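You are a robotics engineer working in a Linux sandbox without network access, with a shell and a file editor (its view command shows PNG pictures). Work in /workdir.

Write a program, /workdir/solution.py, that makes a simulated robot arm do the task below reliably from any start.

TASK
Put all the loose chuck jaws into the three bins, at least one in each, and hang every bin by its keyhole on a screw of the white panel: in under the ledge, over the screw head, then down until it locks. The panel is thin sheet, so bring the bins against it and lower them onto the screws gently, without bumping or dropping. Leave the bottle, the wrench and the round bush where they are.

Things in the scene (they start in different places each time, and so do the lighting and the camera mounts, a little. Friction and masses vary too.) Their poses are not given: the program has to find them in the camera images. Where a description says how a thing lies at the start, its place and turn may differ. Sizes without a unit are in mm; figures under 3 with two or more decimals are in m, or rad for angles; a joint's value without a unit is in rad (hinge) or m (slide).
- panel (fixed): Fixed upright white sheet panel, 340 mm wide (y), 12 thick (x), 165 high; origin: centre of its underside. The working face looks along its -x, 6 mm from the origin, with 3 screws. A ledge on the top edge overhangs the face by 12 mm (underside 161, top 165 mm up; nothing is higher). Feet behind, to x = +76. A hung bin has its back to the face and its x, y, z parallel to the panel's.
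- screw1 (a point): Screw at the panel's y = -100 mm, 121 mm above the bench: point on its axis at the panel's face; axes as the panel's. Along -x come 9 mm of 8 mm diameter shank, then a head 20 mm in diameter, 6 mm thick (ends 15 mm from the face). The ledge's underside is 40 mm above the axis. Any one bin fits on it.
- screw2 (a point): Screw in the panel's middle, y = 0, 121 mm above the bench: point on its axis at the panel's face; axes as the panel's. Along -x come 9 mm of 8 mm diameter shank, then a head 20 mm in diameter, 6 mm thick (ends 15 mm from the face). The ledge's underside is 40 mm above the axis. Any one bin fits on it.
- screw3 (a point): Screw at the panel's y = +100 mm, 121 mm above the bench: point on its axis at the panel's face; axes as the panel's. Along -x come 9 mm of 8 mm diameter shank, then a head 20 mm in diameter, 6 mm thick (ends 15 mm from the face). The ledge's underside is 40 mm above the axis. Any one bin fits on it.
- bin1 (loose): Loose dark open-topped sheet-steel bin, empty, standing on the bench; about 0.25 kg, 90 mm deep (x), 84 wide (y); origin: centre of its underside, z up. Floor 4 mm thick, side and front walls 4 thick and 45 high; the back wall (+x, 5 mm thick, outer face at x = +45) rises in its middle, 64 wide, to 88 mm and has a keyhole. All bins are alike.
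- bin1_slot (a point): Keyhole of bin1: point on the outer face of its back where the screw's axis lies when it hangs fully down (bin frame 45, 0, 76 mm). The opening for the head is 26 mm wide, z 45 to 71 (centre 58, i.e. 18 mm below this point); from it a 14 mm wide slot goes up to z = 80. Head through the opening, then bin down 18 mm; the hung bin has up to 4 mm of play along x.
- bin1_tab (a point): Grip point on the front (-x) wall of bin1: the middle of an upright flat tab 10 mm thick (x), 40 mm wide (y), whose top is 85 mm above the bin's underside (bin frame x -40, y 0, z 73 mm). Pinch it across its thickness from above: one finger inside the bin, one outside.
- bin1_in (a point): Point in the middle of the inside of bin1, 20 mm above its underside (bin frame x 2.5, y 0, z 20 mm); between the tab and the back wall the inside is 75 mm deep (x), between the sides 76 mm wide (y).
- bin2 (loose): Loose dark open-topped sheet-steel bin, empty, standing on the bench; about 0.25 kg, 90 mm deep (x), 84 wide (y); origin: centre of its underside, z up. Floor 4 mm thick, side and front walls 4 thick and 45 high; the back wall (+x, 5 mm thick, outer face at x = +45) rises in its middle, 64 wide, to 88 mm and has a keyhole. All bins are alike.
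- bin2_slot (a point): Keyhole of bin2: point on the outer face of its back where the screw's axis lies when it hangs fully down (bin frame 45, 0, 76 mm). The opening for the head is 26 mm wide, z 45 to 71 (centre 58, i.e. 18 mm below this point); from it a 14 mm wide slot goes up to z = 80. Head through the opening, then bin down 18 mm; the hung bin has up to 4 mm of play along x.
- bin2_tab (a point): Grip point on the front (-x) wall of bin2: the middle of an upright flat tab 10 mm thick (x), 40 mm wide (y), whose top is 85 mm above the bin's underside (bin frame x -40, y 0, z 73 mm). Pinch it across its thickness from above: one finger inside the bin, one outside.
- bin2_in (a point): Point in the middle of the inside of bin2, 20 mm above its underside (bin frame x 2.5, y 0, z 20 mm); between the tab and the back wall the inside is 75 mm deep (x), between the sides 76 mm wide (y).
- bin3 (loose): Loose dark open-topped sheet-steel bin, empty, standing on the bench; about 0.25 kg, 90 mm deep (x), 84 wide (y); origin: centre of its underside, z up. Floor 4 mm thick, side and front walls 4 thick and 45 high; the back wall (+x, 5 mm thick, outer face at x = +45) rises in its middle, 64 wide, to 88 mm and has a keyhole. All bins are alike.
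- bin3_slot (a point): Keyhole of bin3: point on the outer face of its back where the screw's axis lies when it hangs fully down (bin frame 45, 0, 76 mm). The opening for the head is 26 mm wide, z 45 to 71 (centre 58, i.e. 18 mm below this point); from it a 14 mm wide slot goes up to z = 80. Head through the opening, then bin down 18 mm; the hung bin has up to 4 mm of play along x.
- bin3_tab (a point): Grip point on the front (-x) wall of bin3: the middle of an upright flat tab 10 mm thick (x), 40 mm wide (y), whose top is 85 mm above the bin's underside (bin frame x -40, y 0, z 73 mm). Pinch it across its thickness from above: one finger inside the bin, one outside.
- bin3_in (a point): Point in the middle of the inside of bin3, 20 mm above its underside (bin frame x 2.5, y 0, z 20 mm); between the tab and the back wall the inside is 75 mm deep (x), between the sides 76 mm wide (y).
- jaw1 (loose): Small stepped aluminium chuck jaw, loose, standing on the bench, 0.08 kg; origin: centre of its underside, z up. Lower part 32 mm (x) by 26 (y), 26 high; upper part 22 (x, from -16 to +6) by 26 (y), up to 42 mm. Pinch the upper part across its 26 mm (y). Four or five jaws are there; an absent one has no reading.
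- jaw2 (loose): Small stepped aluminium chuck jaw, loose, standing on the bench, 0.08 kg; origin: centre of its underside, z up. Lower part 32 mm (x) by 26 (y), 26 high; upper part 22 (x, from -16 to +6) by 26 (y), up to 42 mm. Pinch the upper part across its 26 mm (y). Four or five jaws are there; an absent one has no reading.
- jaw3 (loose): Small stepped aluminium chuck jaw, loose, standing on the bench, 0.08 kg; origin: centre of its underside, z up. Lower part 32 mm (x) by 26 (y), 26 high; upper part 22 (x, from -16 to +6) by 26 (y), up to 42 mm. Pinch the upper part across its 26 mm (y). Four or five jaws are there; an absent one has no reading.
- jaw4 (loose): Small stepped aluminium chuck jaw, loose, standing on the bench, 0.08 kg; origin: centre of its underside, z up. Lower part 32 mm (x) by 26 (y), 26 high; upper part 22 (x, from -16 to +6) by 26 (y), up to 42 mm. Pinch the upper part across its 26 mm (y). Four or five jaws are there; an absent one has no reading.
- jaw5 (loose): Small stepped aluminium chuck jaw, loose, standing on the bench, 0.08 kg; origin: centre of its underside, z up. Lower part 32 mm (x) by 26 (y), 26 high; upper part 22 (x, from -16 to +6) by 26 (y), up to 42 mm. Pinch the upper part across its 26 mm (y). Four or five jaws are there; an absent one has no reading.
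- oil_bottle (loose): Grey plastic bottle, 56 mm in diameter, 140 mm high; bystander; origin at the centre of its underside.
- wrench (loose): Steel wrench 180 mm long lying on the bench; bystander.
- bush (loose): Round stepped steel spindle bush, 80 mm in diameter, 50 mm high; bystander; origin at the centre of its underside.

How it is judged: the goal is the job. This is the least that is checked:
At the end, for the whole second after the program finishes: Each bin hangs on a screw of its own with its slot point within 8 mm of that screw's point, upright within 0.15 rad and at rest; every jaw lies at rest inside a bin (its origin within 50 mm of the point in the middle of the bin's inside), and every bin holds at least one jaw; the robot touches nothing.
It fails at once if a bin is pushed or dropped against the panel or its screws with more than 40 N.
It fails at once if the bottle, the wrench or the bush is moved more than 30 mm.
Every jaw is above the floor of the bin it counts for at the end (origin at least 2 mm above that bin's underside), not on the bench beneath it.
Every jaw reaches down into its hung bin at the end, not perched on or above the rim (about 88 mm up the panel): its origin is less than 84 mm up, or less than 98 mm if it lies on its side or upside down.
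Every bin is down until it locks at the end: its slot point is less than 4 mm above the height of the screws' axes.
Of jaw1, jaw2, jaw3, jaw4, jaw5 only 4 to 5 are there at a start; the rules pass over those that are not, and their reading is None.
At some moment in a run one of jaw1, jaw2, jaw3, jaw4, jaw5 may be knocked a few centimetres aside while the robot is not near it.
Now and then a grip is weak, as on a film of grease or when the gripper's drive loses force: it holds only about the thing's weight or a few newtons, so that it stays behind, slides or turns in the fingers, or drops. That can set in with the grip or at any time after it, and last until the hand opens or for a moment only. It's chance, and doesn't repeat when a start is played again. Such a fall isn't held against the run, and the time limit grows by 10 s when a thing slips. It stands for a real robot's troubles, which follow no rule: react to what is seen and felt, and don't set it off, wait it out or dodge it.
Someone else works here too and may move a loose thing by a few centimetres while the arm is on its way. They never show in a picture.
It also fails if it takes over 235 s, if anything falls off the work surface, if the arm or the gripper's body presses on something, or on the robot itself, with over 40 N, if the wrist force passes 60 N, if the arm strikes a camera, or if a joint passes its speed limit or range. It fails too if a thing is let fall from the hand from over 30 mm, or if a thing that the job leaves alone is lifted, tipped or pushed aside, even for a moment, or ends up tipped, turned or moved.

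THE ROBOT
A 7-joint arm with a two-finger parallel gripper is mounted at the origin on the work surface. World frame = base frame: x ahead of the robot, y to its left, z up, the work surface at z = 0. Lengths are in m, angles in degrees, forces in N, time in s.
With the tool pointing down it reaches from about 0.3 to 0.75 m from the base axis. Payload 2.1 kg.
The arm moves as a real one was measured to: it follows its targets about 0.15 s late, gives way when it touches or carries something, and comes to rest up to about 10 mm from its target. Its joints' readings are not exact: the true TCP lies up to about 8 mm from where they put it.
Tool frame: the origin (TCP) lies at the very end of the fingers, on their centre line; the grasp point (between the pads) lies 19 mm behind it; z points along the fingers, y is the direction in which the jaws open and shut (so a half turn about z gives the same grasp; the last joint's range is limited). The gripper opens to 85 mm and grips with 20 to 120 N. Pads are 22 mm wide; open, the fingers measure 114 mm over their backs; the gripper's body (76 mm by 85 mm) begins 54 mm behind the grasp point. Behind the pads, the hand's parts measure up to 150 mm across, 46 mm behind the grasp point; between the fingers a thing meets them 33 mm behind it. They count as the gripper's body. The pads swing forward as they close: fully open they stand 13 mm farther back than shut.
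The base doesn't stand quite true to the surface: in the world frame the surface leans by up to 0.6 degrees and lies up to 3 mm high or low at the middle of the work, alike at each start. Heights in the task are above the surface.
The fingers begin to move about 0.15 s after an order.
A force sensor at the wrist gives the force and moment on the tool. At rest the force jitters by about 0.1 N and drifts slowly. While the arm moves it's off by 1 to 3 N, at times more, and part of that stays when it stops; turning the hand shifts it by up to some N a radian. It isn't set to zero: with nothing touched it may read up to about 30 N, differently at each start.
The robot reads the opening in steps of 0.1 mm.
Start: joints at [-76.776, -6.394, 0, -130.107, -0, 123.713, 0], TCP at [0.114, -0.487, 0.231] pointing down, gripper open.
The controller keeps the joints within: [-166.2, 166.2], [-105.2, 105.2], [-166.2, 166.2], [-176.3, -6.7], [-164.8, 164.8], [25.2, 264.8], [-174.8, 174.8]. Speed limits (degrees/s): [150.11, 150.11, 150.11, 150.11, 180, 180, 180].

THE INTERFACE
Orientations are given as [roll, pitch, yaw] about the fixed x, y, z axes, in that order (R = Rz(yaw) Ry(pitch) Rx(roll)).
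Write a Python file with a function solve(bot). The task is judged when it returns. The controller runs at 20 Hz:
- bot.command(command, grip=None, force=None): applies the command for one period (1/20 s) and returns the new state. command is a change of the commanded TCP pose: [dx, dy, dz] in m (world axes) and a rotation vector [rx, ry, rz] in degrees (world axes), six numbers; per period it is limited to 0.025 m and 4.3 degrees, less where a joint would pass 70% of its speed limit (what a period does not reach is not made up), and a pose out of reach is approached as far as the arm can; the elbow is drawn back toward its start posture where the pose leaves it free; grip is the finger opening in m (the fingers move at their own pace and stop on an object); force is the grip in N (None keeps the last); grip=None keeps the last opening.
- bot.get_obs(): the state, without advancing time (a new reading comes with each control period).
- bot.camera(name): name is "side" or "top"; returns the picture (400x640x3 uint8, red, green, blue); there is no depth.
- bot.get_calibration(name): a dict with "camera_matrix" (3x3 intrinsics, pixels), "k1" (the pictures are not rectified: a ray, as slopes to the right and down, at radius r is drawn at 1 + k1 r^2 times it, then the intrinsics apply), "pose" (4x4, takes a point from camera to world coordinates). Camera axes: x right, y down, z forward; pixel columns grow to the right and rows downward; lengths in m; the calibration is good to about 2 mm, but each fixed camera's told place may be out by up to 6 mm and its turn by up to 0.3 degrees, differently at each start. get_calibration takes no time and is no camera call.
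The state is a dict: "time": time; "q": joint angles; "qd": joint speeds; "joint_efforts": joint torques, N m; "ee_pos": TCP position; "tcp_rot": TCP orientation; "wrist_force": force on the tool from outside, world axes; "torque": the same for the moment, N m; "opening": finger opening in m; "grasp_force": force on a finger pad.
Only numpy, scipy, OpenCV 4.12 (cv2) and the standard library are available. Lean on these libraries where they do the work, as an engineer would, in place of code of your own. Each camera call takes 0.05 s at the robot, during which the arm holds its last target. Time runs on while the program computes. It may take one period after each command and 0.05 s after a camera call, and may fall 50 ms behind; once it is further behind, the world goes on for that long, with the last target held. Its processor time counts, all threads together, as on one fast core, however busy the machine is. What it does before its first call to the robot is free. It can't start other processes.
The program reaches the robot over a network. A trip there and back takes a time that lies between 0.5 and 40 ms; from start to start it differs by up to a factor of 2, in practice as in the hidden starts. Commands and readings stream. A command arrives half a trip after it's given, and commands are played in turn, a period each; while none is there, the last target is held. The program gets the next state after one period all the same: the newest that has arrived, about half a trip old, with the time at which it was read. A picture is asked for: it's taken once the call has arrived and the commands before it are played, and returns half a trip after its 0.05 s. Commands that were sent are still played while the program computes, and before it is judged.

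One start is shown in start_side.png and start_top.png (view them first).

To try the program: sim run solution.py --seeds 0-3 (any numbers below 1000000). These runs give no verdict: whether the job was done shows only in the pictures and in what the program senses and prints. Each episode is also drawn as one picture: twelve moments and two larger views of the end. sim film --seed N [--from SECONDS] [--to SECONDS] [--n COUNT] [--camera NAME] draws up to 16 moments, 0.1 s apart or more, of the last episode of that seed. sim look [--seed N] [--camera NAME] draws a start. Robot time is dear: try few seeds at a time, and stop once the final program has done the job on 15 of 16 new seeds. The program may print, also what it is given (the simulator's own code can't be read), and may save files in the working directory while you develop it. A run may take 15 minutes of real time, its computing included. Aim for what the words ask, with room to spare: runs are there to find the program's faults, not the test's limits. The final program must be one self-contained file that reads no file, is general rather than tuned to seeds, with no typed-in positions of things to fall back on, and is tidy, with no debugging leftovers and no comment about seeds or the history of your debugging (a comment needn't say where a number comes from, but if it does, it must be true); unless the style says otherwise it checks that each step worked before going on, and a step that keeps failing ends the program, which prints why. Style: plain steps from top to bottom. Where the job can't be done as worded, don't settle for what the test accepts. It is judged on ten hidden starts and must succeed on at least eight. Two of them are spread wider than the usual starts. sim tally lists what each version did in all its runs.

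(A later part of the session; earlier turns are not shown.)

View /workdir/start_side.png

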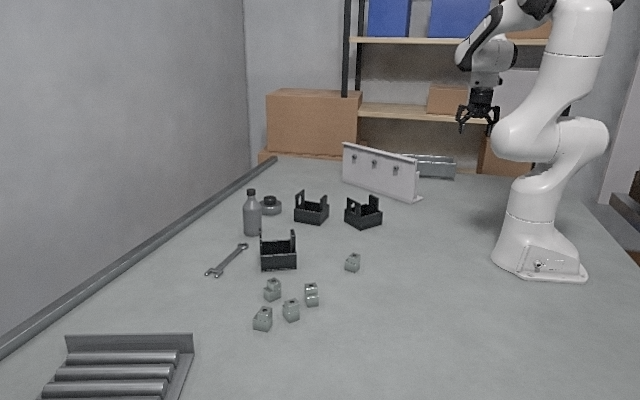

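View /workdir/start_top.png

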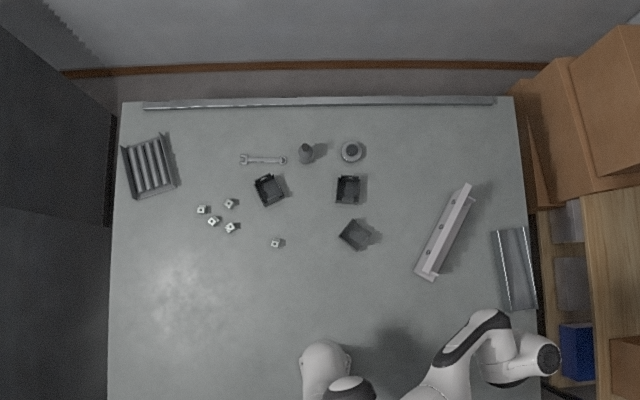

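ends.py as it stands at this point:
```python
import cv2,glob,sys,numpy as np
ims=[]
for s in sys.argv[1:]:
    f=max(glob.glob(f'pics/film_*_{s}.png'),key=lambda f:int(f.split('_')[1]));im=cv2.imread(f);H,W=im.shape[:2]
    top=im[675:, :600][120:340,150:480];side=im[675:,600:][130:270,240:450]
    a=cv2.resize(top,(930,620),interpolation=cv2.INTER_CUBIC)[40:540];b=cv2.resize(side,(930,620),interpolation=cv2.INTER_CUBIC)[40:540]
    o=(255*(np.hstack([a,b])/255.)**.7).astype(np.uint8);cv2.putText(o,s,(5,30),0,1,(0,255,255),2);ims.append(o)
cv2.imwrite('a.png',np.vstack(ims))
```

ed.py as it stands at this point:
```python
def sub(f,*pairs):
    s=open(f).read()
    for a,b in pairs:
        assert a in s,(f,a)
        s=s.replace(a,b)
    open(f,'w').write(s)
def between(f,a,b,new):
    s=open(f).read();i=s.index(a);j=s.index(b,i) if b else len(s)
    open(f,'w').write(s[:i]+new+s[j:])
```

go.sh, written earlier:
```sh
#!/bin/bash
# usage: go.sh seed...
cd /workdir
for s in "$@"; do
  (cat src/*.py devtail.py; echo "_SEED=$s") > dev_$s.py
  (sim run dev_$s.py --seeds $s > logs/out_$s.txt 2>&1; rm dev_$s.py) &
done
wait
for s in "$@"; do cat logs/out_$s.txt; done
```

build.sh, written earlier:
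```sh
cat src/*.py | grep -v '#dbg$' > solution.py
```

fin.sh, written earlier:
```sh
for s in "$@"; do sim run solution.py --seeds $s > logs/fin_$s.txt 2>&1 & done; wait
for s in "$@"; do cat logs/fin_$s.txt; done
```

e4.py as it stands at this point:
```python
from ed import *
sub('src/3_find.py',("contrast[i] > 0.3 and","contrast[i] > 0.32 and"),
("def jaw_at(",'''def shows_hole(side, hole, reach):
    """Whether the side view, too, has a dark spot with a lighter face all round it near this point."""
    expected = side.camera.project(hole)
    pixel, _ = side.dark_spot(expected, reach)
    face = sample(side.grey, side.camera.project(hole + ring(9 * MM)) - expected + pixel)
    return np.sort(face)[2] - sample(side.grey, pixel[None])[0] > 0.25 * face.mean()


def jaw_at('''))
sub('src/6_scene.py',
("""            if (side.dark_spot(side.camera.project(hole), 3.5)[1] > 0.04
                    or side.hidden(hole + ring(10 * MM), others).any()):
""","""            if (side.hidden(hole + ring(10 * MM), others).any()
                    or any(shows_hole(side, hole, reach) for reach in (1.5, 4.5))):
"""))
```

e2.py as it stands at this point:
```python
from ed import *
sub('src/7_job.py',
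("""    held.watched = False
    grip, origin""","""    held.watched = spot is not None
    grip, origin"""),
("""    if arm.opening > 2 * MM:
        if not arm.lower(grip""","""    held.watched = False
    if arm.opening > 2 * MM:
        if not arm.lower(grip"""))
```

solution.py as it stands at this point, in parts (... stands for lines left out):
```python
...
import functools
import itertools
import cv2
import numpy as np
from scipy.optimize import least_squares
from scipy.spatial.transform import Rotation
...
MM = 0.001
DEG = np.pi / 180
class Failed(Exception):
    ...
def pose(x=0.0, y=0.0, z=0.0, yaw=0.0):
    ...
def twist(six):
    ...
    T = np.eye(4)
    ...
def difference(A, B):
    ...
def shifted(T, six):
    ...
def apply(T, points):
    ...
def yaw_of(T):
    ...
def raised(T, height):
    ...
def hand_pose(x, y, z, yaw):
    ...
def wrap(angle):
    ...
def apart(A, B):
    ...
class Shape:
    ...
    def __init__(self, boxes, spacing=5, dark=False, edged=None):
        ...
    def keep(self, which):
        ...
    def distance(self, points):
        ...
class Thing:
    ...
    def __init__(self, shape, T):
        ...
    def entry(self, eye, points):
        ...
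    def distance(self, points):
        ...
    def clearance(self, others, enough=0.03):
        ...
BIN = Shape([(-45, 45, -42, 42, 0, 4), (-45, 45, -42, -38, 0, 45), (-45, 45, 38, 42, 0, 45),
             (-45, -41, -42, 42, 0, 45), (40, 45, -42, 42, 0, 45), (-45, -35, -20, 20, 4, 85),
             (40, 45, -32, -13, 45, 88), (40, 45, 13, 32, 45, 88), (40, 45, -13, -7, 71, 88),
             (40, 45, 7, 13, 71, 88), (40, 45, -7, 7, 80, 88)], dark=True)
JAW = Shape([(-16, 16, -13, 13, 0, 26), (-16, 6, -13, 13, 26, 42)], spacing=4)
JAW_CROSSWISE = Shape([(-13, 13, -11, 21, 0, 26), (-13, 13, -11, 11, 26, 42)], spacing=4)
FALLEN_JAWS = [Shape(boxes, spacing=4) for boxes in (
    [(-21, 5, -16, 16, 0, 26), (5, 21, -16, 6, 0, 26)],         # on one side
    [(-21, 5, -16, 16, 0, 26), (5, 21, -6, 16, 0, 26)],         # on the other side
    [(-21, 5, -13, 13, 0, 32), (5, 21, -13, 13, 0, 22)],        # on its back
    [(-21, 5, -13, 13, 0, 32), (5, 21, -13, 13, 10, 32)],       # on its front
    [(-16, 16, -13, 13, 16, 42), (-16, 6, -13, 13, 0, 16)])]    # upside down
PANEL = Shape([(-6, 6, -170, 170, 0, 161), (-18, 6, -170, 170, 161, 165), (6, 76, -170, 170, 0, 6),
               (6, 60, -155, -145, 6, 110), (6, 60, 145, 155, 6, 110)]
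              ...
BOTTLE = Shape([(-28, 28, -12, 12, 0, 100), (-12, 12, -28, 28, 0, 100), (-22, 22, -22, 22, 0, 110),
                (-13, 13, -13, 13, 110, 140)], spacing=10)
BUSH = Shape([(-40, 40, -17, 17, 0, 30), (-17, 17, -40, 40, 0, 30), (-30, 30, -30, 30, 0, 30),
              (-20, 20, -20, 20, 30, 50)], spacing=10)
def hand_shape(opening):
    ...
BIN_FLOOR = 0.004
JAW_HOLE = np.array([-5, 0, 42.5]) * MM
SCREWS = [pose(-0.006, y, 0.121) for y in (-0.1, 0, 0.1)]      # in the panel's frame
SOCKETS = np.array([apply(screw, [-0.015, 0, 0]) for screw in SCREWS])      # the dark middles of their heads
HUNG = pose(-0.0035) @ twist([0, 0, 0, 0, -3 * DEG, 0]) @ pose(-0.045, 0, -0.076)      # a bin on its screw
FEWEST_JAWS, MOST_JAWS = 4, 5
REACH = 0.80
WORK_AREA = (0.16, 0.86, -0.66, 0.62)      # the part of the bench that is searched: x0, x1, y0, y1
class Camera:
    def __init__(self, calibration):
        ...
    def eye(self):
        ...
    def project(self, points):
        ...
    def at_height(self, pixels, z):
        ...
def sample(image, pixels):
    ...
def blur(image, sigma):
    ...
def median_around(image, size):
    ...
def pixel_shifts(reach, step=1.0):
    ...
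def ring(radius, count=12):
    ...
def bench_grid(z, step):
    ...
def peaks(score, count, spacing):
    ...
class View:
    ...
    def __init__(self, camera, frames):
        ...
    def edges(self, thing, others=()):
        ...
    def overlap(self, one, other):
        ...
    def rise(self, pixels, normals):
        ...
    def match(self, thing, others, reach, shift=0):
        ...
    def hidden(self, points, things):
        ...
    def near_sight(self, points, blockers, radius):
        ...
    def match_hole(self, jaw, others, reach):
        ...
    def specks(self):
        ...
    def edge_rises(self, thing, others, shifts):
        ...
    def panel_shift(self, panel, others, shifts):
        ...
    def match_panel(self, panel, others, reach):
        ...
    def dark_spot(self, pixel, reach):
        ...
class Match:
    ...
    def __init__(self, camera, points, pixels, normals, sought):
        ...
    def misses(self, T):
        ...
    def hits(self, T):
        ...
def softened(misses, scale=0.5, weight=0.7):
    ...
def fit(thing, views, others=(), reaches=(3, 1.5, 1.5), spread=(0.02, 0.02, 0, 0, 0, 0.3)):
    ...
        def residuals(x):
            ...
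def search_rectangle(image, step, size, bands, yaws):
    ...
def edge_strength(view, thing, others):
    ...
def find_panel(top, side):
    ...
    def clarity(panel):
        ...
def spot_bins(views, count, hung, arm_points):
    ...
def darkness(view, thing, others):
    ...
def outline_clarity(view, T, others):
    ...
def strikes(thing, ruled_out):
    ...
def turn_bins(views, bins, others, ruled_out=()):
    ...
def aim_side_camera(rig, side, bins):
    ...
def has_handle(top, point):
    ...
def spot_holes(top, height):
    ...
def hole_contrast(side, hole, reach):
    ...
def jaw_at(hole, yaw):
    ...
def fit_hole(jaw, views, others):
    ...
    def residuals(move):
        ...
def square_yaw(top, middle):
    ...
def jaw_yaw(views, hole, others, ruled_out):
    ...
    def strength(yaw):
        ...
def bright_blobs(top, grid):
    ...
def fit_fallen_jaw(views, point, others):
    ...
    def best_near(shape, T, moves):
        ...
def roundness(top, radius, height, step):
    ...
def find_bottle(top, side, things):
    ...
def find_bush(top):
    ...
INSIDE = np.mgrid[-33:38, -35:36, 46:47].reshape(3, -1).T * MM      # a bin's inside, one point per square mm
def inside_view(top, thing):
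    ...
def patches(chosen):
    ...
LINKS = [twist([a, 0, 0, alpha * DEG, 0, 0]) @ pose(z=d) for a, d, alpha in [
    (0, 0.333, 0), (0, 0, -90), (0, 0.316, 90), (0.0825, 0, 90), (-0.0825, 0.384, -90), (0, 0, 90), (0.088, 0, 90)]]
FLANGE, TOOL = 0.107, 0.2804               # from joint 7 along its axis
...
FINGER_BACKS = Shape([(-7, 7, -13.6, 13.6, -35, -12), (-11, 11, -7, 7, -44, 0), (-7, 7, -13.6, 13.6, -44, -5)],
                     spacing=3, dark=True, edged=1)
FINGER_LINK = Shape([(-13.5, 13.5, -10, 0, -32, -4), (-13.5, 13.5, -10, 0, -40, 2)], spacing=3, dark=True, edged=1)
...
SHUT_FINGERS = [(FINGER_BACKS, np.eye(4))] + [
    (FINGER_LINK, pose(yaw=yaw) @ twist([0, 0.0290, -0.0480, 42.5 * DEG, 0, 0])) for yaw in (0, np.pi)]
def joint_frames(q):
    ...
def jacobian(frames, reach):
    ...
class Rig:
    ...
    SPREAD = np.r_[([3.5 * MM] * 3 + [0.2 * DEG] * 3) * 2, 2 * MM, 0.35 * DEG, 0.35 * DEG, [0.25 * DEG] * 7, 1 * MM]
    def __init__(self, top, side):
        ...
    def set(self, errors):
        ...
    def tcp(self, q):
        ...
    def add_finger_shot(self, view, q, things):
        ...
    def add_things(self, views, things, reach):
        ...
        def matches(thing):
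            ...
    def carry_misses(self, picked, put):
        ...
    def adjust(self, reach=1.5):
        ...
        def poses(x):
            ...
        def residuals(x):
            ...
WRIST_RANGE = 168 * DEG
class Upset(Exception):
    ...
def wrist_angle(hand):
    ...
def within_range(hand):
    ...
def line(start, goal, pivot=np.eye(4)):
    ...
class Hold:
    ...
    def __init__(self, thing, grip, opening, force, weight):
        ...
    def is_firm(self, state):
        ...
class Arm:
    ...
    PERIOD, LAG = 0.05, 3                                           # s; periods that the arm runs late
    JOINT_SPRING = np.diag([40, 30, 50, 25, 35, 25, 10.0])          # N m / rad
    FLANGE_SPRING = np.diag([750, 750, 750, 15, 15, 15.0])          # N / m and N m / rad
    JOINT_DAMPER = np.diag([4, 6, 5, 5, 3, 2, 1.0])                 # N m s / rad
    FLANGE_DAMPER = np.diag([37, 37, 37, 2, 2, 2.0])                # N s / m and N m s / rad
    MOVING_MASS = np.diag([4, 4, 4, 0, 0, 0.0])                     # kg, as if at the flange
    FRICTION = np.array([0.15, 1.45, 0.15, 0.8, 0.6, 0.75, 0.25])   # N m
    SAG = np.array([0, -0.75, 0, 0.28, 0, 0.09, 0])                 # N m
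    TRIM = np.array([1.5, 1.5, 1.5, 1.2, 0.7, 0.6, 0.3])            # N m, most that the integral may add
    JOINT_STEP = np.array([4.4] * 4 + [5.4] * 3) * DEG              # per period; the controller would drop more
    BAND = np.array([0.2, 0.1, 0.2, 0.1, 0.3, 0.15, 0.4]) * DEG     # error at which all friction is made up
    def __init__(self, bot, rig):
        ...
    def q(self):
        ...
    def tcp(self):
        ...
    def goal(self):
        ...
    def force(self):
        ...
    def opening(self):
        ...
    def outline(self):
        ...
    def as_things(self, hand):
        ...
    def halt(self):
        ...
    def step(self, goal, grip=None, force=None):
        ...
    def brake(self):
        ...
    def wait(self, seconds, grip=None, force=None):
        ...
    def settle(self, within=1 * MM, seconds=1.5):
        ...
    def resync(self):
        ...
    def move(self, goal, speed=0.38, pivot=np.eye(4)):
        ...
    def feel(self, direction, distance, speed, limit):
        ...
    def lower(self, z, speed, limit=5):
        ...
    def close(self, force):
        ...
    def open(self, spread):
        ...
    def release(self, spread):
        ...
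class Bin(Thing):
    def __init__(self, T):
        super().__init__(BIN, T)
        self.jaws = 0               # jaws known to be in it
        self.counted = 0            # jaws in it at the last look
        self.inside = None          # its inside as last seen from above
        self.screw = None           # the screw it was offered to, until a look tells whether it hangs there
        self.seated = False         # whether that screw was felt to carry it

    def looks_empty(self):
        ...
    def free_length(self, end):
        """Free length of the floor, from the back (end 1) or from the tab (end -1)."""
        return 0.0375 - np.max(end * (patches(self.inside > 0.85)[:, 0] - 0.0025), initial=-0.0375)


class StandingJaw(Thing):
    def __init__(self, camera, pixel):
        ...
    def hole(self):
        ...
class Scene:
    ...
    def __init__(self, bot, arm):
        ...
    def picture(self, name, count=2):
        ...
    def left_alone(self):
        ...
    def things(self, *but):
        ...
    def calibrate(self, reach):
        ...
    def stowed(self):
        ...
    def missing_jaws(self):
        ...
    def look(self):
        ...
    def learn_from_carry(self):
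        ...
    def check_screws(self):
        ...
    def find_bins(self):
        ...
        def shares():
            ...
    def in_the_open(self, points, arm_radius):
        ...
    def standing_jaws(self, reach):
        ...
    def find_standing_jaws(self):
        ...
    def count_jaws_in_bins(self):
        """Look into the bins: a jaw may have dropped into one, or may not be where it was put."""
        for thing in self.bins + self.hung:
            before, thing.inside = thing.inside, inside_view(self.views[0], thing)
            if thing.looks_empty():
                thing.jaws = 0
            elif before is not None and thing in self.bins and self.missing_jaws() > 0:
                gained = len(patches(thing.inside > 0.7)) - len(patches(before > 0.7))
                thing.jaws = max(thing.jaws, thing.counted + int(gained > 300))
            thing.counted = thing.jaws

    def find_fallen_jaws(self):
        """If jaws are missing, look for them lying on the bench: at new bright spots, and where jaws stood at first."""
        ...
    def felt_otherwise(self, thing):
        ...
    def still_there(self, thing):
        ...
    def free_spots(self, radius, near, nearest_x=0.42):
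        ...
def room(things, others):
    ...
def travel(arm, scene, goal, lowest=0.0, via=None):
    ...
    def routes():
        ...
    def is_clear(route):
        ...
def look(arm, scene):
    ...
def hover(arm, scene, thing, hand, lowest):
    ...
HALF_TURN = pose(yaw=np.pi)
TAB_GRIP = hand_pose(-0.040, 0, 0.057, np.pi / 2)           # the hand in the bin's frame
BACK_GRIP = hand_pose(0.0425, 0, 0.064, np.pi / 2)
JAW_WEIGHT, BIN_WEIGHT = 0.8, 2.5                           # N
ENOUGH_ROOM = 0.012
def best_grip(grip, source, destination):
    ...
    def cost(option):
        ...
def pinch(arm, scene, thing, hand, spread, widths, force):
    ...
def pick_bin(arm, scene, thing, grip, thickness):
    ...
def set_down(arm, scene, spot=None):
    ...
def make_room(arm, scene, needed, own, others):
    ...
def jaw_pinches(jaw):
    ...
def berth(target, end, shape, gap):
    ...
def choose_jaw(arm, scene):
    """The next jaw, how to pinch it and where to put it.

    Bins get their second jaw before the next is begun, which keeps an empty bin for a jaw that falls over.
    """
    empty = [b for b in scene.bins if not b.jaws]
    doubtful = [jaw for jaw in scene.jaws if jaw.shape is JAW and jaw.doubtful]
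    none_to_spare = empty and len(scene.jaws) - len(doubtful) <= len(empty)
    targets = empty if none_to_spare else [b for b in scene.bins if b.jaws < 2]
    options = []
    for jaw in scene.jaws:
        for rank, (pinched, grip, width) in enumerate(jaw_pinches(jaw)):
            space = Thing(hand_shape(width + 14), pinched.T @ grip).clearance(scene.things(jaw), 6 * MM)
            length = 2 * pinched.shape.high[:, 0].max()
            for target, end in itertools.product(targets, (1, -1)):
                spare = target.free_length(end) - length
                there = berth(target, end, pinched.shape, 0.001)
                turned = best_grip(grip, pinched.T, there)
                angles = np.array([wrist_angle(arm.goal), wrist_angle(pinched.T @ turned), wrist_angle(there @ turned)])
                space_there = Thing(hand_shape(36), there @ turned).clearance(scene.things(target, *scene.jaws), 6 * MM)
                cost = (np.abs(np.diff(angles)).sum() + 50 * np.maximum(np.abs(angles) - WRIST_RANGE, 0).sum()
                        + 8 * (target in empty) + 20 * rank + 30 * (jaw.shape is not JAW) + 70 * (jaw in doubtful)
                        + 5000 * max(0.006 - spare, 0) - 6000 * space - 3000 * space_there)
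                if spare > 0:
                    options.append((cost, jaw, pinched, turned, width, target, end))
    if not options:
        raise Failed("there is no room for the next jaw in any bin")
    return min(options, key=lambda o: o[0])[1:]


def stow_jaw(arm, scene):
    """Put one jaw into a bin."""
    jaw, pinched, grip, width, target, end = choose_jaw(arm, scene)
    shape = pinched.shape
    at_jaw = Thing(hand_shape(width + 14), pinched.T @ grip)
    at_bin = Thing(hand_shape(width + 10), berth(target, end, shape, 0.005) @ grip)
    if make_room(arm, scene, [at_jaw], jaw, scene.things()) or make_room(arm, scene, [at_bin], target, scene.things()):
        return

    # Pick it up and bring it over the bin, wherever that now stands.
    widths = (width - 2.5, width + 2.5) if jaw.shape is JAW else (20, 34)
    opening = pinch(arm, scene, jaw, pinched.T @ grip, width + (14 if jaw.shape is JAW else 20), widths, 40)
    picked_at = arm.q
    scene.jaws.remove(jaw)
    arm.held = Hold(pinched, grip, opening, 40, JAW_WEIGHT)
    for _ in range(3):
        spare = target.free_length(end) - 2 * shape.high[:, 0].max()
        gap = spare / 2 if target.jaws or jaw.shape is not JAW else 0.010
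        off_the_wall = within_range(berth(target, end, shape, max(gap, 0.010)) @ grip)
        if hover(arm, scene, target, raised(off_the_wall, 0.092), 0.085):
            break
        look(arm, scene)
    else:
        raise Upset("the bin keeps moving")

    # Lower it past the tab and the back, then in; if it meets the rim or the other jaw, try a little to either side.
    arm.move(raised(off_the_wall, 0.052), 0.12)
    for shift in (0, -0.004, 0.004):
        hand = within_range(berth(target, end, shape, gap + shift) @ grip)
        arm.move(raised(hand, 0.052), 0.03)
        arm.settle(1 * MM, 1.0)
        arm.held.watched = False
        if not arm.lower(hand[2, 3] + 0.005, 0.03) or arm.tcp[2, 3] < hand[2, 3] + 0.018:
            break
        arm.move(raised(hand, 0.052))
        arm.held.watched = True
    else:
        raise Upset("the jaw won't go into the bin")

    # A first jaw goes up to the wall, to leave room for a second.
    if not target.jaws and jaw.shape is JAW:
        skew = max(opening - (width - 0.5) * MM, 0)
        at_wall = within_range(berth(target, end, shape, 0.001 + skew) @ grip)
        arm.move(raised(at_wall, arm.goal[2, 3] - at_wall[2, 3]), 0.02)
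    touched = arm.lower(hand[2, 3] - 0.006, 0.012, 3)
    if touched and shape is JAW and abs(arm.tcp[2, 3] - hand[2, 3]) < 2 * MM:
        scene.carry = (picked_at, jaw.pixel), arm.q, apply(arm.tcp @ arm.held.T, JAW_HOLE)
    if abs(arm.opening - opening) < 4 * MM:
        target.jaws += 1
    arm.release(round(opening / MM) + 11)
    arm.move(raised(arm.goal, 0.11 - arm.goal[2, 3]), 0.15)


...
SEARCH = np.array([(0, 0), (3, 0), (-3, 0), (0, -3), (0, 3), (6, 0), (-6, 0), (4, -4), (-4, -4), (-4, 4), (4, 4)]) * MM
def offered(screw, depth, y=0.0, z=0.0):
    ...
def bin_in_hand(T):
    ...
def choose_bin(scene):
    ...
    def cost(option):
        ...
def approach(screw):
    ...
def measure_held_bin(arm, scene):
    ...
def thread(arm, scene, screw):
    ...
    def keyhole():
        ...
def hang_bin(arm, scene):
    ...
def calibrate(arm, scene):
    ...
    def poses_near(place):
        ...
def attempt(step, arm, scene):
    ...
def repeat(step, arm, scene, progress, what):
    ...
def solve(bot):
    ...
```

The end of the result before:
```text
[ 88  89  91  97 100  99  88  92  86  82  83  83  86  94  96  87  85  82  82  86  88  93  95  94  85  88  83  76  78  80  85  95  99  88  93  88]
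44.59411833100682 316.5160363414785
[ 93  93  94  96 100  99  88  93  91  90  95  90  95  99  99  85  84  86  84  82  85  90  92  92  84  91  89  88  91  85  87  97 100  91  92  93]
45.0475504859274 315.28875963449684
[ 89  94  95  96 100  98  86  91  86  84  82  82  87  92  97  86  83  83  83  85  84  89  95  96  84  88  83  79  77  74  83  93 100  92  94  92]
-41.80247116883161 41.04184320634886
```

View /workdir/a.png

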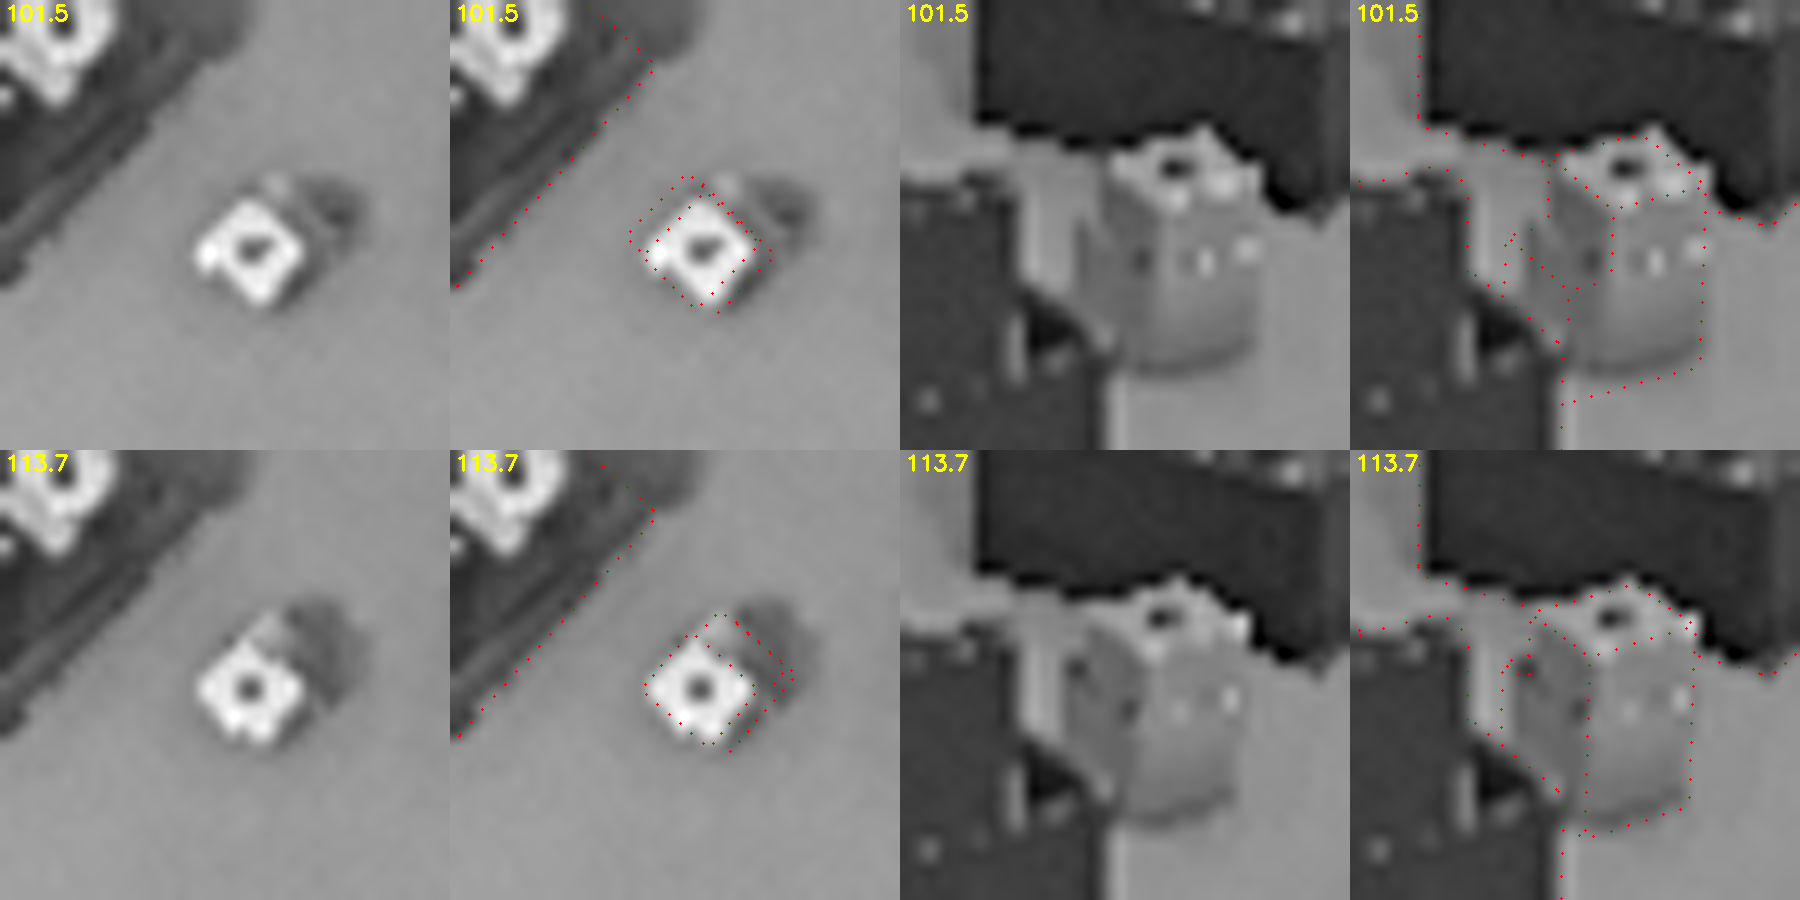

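```bash
cd /workdir; sh fin.sh 120 121 122 123; python ends.py 120 121 122 123
```

View /workdir/a.png

```text
seed 120: ran (163.3 s, 5.59 s of it while the program computed)
  peaks (forces smoothed over 0.04 s; joint_speed as a share of its limit): {'wrist_N': 12.2, 'joint_speed': 0.65}
  printed:
    Starting again: the grip gave way
    Starting again: the grip gave way
    Done: three bins hang on the panel, with [2, 1, 1] jaws in them.
seed 120 drawn, picture: /workdir/pics/film_85_120.png
1 run
seed 121: ran (162.18 s, 6.76 s of it while the program computed)
  peaks (forces smoothed over 0.04 s; joint_speed as a share of its limit): {'wrist_N': 14.08, 'joint_speed': 0.59}; upsets: ['bin1 was moved 15 mm at 13.9 s', 'jaw3 knocked at 48.9 s']
  printed:
    Starting again: the grip gave way
    Done: three bins hang on the panel, with [2, 1, 2] jaws in them.
seed 121 drawn, picture: /workdir/pics/film_84_121.png
1 run
seed 122: ran (83.57 s, 4.75 s of it while the program computed)
  peaks (forces smoothed over 0.04 s; joint_speed as a share of its limit): {'wrist_N': 9.99, 'joint_speed': 0.6}; upsets: ['jaw5 knocked at 36.5 s', 'bin1 was moved 25 mm at 43.9 s']
  printed:
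    Stopped: there is no room for the next jaw in any bin
seed 122 drawn, picture: /workdir/pics/film_87_122.png
1 run
seed 123: ran (140.42 s, 5.97 s of it while the program computed)
  peaks (forces smoothed over 0.04 s; joint_speed as a share of its limit): {'wrist_N': 7.92, 'joint_speed': 0.61}; upsets: ['bin1 was moved 18 mm at 8.5 s', 'jaw5 knocked at 53.3 s']
  printed:
    Done: three bins hang on the panel, with [2, 1, 1] jaws in them.
seed 123 drawn, picture: /workdir/pics/film_86_123.png
1 run
```

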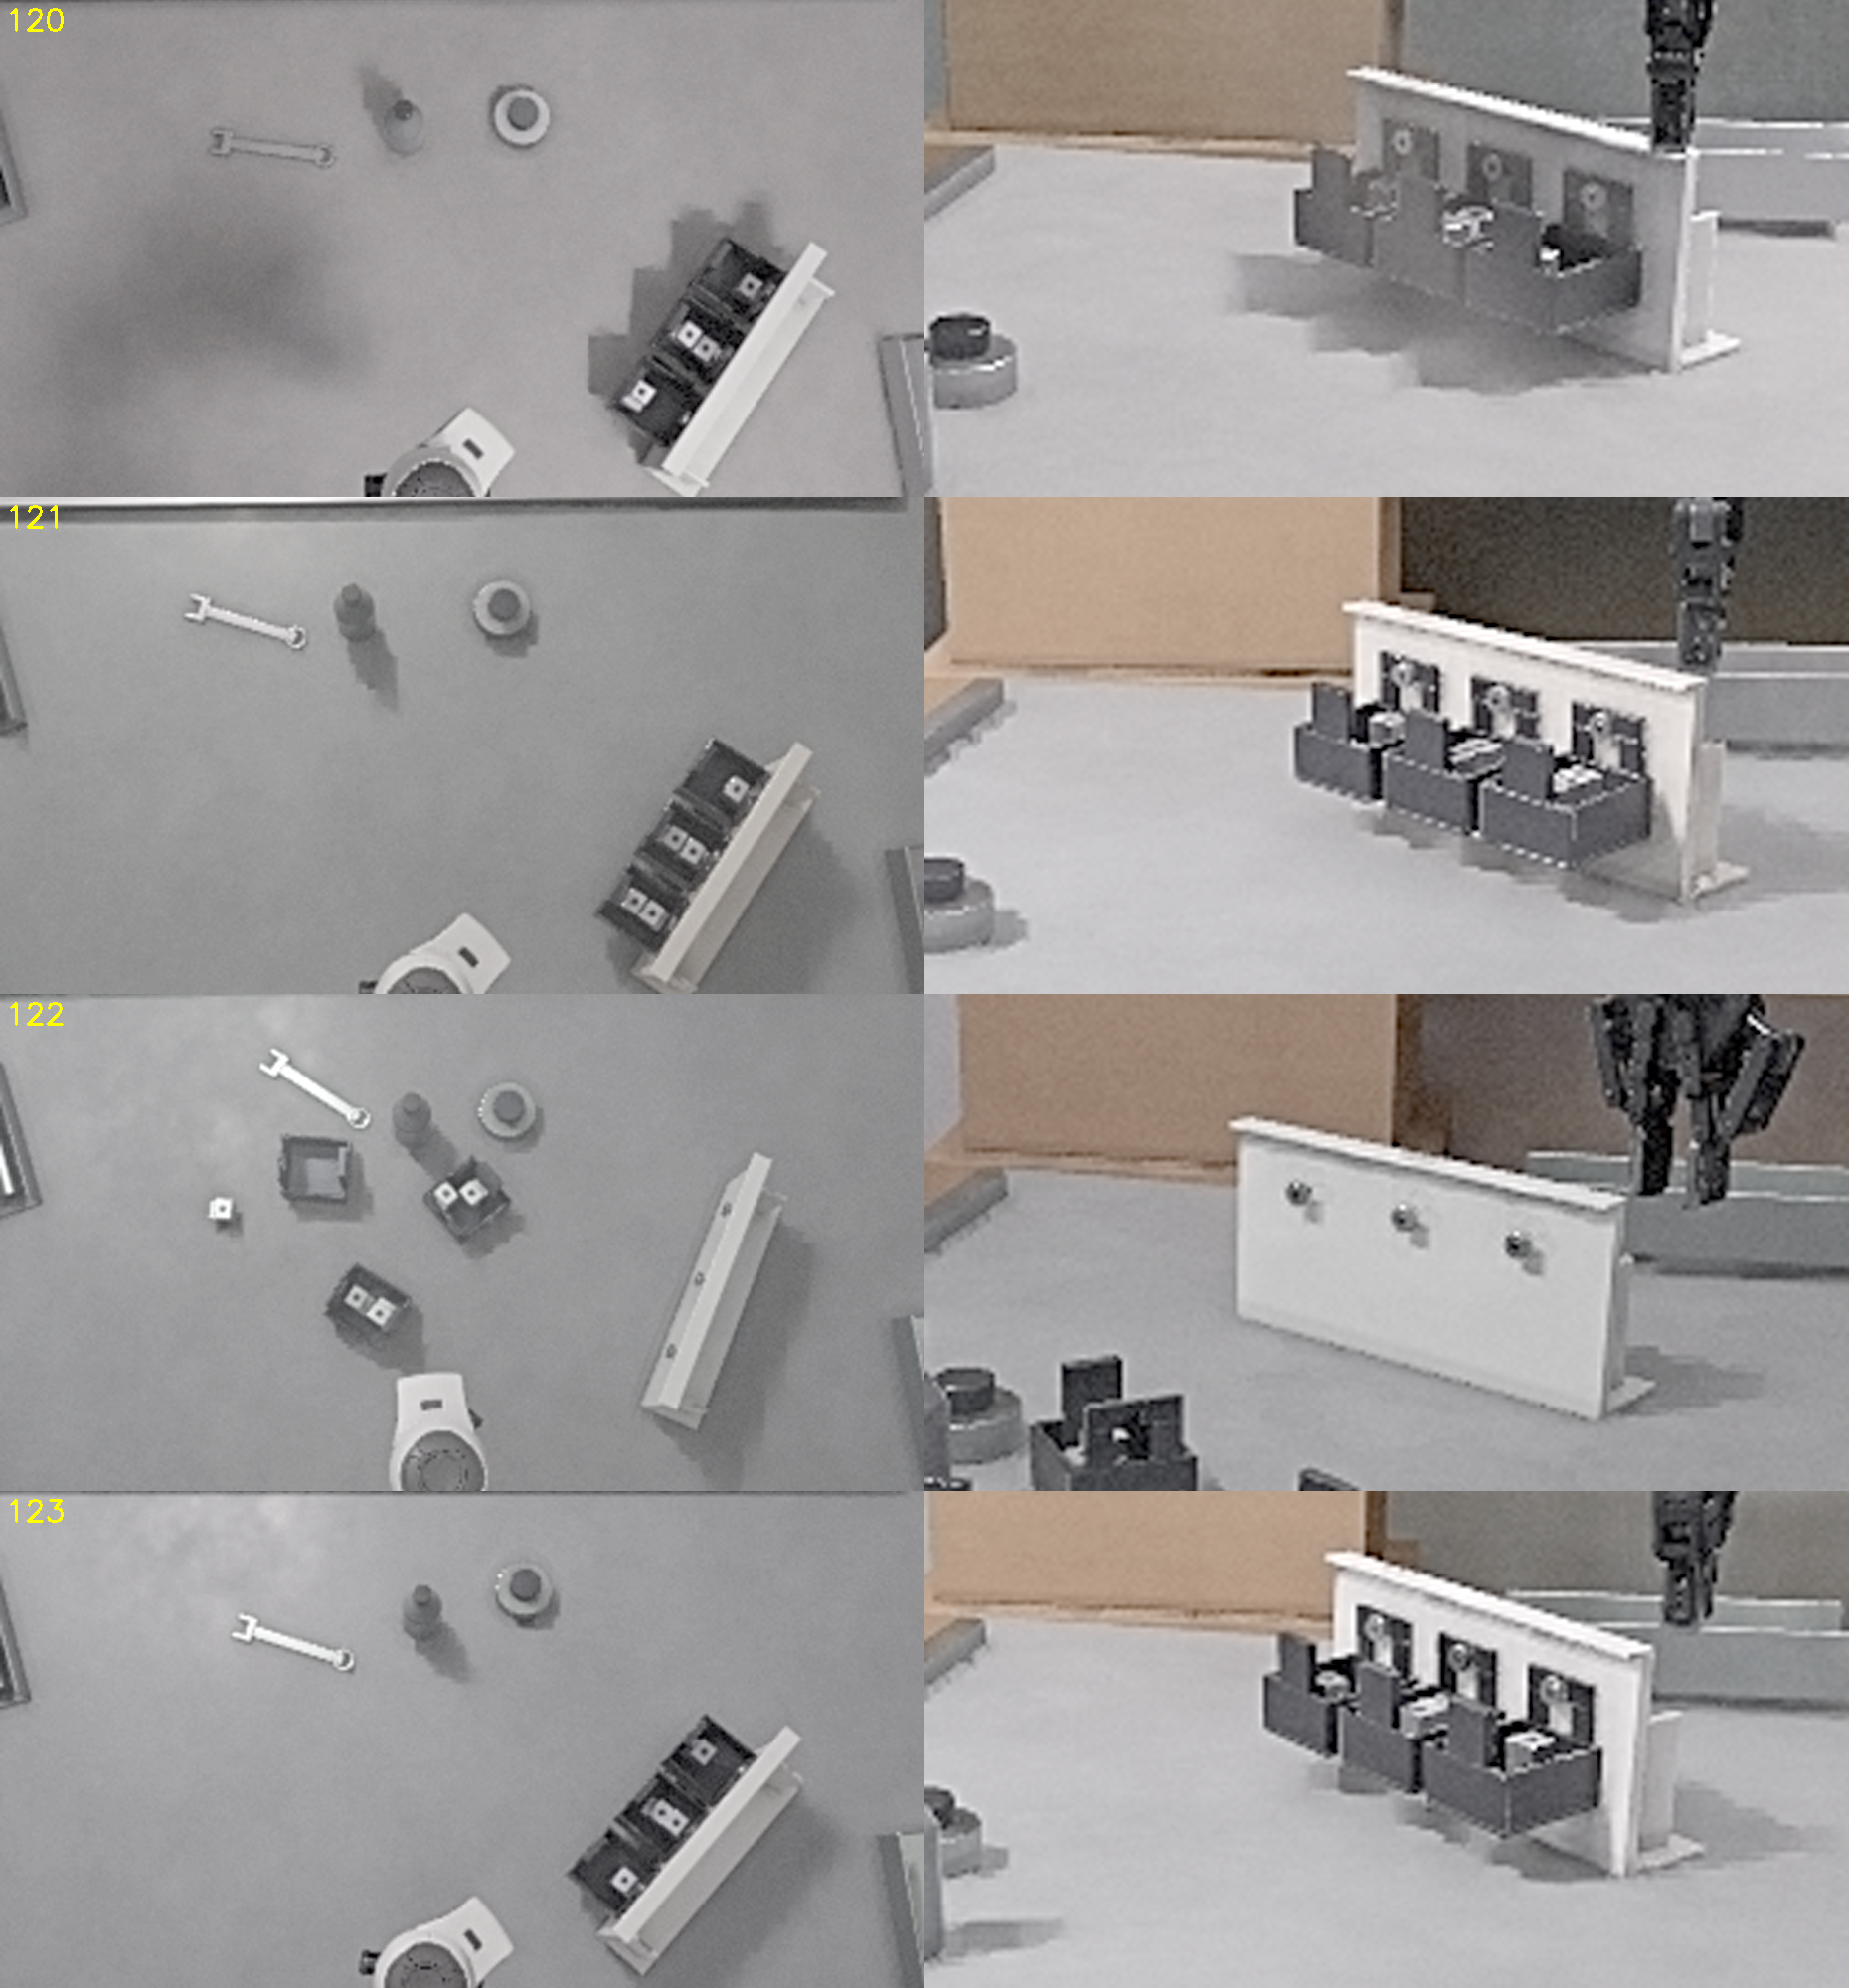

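```bash
cd /workdir; export OMP_NUM_THREADS=1; cat > e16.py <<'E'
from ed import *
sub('src/6_scene.py',
("""        self.screw = None  ""","""        self.floor = 0              # how bright its floor was while it was empty
        self.screw = None  """),
("""        return 0.0375 - np.max(end * (patches(self.inside > 0.85)[:, 0] - 0.0025), initial=-0.0375)
""","""        taken = patches((self.inside > max(0.85, 1.2 * self.floor)) & (self.jaws > 0))
        return 0.0375 - np.max(end * (taken[:, 0] - 0.0025), initial=-0.0375)
"""),
("""                gained = len(patches(thing.inside > 0.7)) - len(patches(before > 0.7))
""","""                level = max(0.7, 1.2 * thing.floor)
                gained = len(patches(thing.inside > level)) - len(patches(before > level))
"""),
("""            thing.counted = thing.jaws
""","""            thing.counted = thing.jaws
            if not thing.jaws:
                thing.floor = np.percentile(thing.inside, 85)
"""))
sub('src/7_job.py',
("""                if spare > 0:
                    options.append((cost, jaw, pinched, turned, width, target, end))
""","""                options.append((cost, jaw, pinched, turned, width, target, end))
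"""),
("gap = spare / 2 if target.jaws","gap = max(spare / 2, 0.002) if target.jaws"),
("+ 5000 * max(0.006 - spare, 0) -","+ 5000 * max(0.006 - spare, 0) + 200 * (spare < 0) -"))
E
python e16.py; sh build.sh; awk 'length>120{print FNR": "$0}' solution.py; ./go.sh 122 41
```

```text
seed 122: ran (170.36 s, 8.77 s of it while the program computed)
  peaks (forces smoothed over 0.04 s; joint_speed as a share of its limit): {'wrist_N': 7.97, 'joint_speed': 0.59}; upsets: ['jaw5 knocked at 37.7 s', 'bin1 was moved 25 mm at 45.2 s']
  printed:
    [0.39 0.38 0.29 0.11] panel [2.28 2.94] [1.  0.5]
    calib [-0.  -0.3 -0.1  1.5 -0.3 -0.1 -0.7  0.3 -1.1 -1.4 -0.3  0.1 -0.5 -0.1 -0.7 -0.4  1.2 -0.4 -1.2  0.1 -0.2  0.  -0.5] [-0.   -0.07  0.22] [ 0.22  0.16  0.08  0.01 -0.04  0.23  0.06  0.23  0.28]
    [0.4  0.4  0.28 0.12]    refound [array([ 0.62, -0.06]), array([0.48, 0.09]), array([0.68, 0.18])] [0.93 0.81 0.74] [154. 128. 108.]
    22.8 jaw [0.31 0.39] 163 26 to [ 0.62 -0.06] 1 [(0, 75, 75), (0, 75, 75), (0, 75, 75)]
       hole [-0.23  0.16]    picked 25.1 [0.53 0.38 0.78]
       bin 132 140    placed True 0.9 True
    38.5 jaw [0.46 0.37] -25 26 to [ 0.62 -0.05] -1 [(1, 6, 41), (0, 75, 75), (0, 75, 75)]
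       hole [-0.41  0.17]    picked 25.1 [0.37 0.82 0.81]
       bin 131 141    placed True 0.2 True
       carry 0.4890201985836029 [-3.17 -0.1 ] [-1.59  0.11] -1.34
    [0.4  0.33 0.32 0.12]    refound [array([ 0.62, -0.06]), array([0.48, 0.08]), array([0.68, 0.15])] [0.87 0.8  0.86] [159. 129.  87.]
    53.8 jaw [0.56 0.42] 50 26 to [0.48 0.08] 1 [(2, 7, 8), (0, 75, 75), (0, 75, 75)]
       hole [-0.07  0.17]    picked 25.1 [ 1.27 -0.28  0.98]
    60.8 UPSET 0.025802000000000002 9.722544131800532 Starting again: the grip gave way
    65.7 jaw [0.56 0.42] 50 26 to [0.48 0.08] 1 [(2, 6, 8), (0, 75, 75), (0, 75, 75)]
       hole [-0.26  0.13]    picked 25.1 [0.46 0.08 1.03]
       bin 159 171    placed True 2.6 True
    80.6 jaw [0.62 0.29] 86 26 to [0.68 0.15] 1 [(2, 6, 7), (1, 9, 32), (0, 75, 75)]
       hole [-0.1   0.36]    picked 25.3 [ 0.6  -0.47  0.98]
       bin 140 162    placed True 0.5 True
       carry 0.5113313794136047 [ 1.59 -0.11] [-1.84  0.05  0.72 -0.08] -0.98
    95.6 jaw [0.38 0.24] -50 26 to [0.67 0.15] -1 [(2, 7, 7), (1, 10, 31), (1, 8, 43)]
       hole [-0.13 -0.04]    picked 25.3 [0.51 0.4  0.88]
       bin 137 162    placed True 1.7 True
       carry 0.359904408454895 [-0.15  1.5 ] [-1.56  0.19  0.74 -0.17 -0.14  1.21] -1.01
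    109.6 bin [ 0.62 -0.06] 128 to [ 0.49 -0.36]
       bin 141 149    picked 8.6 [0.76 0.09 0.79]
       held 0.96 [0.92 0.   0.23] [90. 90. 89. 56. 26. 14. 21. 22. 22. 20. 16. 14. 11.]
       before [-20.65  -0.53  -0.46]   in [ 1.04 -0.13 -0.  ]   down [ -0.55   1.61 -17.52] 5.9
       hung [0.67 0.41 0.3 ] True
    128.3 bin [0.48 0.09] 56 to [ 0.4  -0.31]
       bin 172 180    picked 8.6 [0.24 0.25 0.15]
       held 0.75 [0.32 0.   0.04] [68. 63. 49. 34. 18.  5. 10. 12. 14. 15. 17. 20. 21.]
       before [-21.34   0.72  -0.23]   in [0.75 0.21 0.36]   down [ -1.23   1.1  -18.05] 5.0
       hung [0.41 0.33 0.19] True
    146.4 bin [0.67 0.15] 84 to [ 0.58 -0.4 ]
       bin 126 171    picked 8.6 [ 0.18 -0.64  0.15]
       held 0.88 [ 0.9  -0.    0.25] [95. 97. 98. 88. 64. 32. 17. 20. 20. 20. 15. 12.  9.]
       before [-20.93   0.29   0.12]   in [1.35 0.26 0.16]   down [ -0.42   1.15 -17.95] 6.0
       hung [0.94 0.44 0.14] True
    Done: three bins hang on the panel, with [2, 1, 2] jaws in them.
seed 122 drawn, picture: /workdir/pics/film_88_122.png
1 run
seed 41: ran (167.82 s, 9.02 s of it while the program computed)
  peaks (forces smoothed over 0.04 s; joint_speed as a share of its limit): {'wrist_N': 13.17, 'joint_speed': 0.6}; upsets: ['bin1 was moved 15 mm at 5.3 s']
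  printed:
    [0.51 0.35 0.32 0.1 ] panel [1.24 2.71] [1. 1.]
    calib [ 0.4 -0.3  0.1  0.9  0.6  0.  -0.4  0.4 -0.7 -1.4 -0.3  0.4 -0.  -0.1 -0.2  0.   1.1  0.  -1.1  0.  -0.1  0.  -0.1] [-0.11 -0.08  0.2 ] [ 0.04 -0.03 -0.06  0.02 -0.05  0.15  0.11  0.13  0.06]
    [0.5  0.34 0.31 0.12]    refound [array([ 0.54, -0.11]), array([0.56, 0.08]), array([ 0.67, -0.01])] [0.81 0.79 0.9 ] [ 93. 118.  31.]
    23.3 jaw [0.49 0.19] 121 26 to [ 0.54 -0.11] 1 [(0, 75, 75), (0, 75, 75), (0, 75, 75)]
       hole [-0.03  0.03]    picked 25.1 [0.27 0.12 0.66]
    29.4 UPSET 0.025802000000000002 10.663751573301852 Starting again: the grip gave way
    34.2 jaw [0.49 0.19] 121 26 to [ 0.54 -0.11] 1 [(0, 75, 75), (0, 75, 75), (0, 75, 75)]
       hole [-0.03 -0.03]    picked 25.1 [0.63 0.27 0.79]
       bin 87 110    placed False -4.8 True
    49.4 jaw [0.52 0.46] 26 26 to [ 0.54 -0.11] -1 [(1, 3, 41), (0, 75, 75), (0, 75, 75)]
       hole [-0.05  0.13]    picked 25.1 [ 1.82 -0.2   1.1 ]
       bin 97 109    placed True -0.4 True
       carry 0.4372240900993347 [-1.05 -0.28] [-0.56  0.03] -0.27
    65.6 jaw [0.47 0.23] 147 26 to [0.56 0.08] 1 [(2, 3, 8), (0, 75, 75), (0, 75, 75)]
       hole [-0.08  0.02]    picked 25.1 [0.29 0.44 0.75]
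       bin 111 119    placed True 0.6 True
       carry 0.3837023377418518 [-0.8  -1.04] [-0.39  0.13 -0.43 -0.87] -0.16
    80.3 jaw [0.44 0.1 ] 157 26 to [ 0.67 -0.01] 1 [(2, 3, 8), (1, 3, 41), (0, 75, 75)]
       hole [0.05 0.02]    picked 25.1 [0.43 0.19 0.91]
       bin 132 132    placed True 1.0 True
       carry 0.47116518020629883 [-1.45  1.05] [-0.12  0.5  -0.72 -0.82 -0.3   0.56] -0.48
    95.5 bin [ 0.67 -0.01] -170 to [ 0.45 -0.2 ]
       bin 132 133    picked 8.6 [ 0.2  -0.22 -0.2 ]
       held 0.74 [3.77 0.   0.28] [49. 48. 40. 30. 23. 25. 33. 39. 40. 40. 36. 27. 20.]
       before [-20.6    0.16  -0.01]   in [ 1.21  0.14 -0.63]   down [ -0.06   2.02 -18.71] 5.6
       hung [0.53 0.43 0.25] True
    113.1 bin [0.56 0.08] 91 to [ 0.65 -0.19]
       bin 145 149    picked 8.6 [ 0.64 -0.62  0.32]
       held 0.81 [-0.27  0.    0.07] [64. 63. 62. 50. 36. 37. 44. 43. 42. 38. 34. 27. 20.]
       before [-21.54  -0.24  -0.76]   in [ 0.9  0.8 -0.2]   down [ -0.82   1.36 -17.42] 4.9
       hung [0.6  0.38 0.34] True
    131.7 bin [ 0.54 -0.11] 106 to [ 0.55 -0.19]
       shift [ 0.54 -0.11] [0.48 0.03 0.  ] 5 0.012
       bin 92 142 134.5 UPSET 0.023009 0.0 Starting again: the thing has been moved
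    135.8 bin [ 0.54 -0.11] 106 to [ 0.55 -0.19]
       shift [ 0.54 -0.11] [0.6  0.03 0.  ] 5 0.012
       picked 3.2 [0.77 0.2  0.98]
    146.7 bin [0.6  0.03] 106 to [ 0.55 -0.19]
       bin 139 155    picked 8.6 [ 0.59 -0.76  0.39]
       held 0.57 [-1.34  0.   -0.09] [31. 31. 29. 25. 20. 15. 14. 15. 16. 16. 16. 15. 12.]
       before [-21.39   0.47  -0.53]   in [ 0.7   0.04 -0.18]   down [ -0.95   1.55 -17.79] 6.8
       hung [0.4  0.25 0.33] True
    Done: three bins hang on the panel, with [1, 1, 2] jaws in them.
seed 41 drawn, picture: /workdir/pics/film_89_41.png
1 run
```

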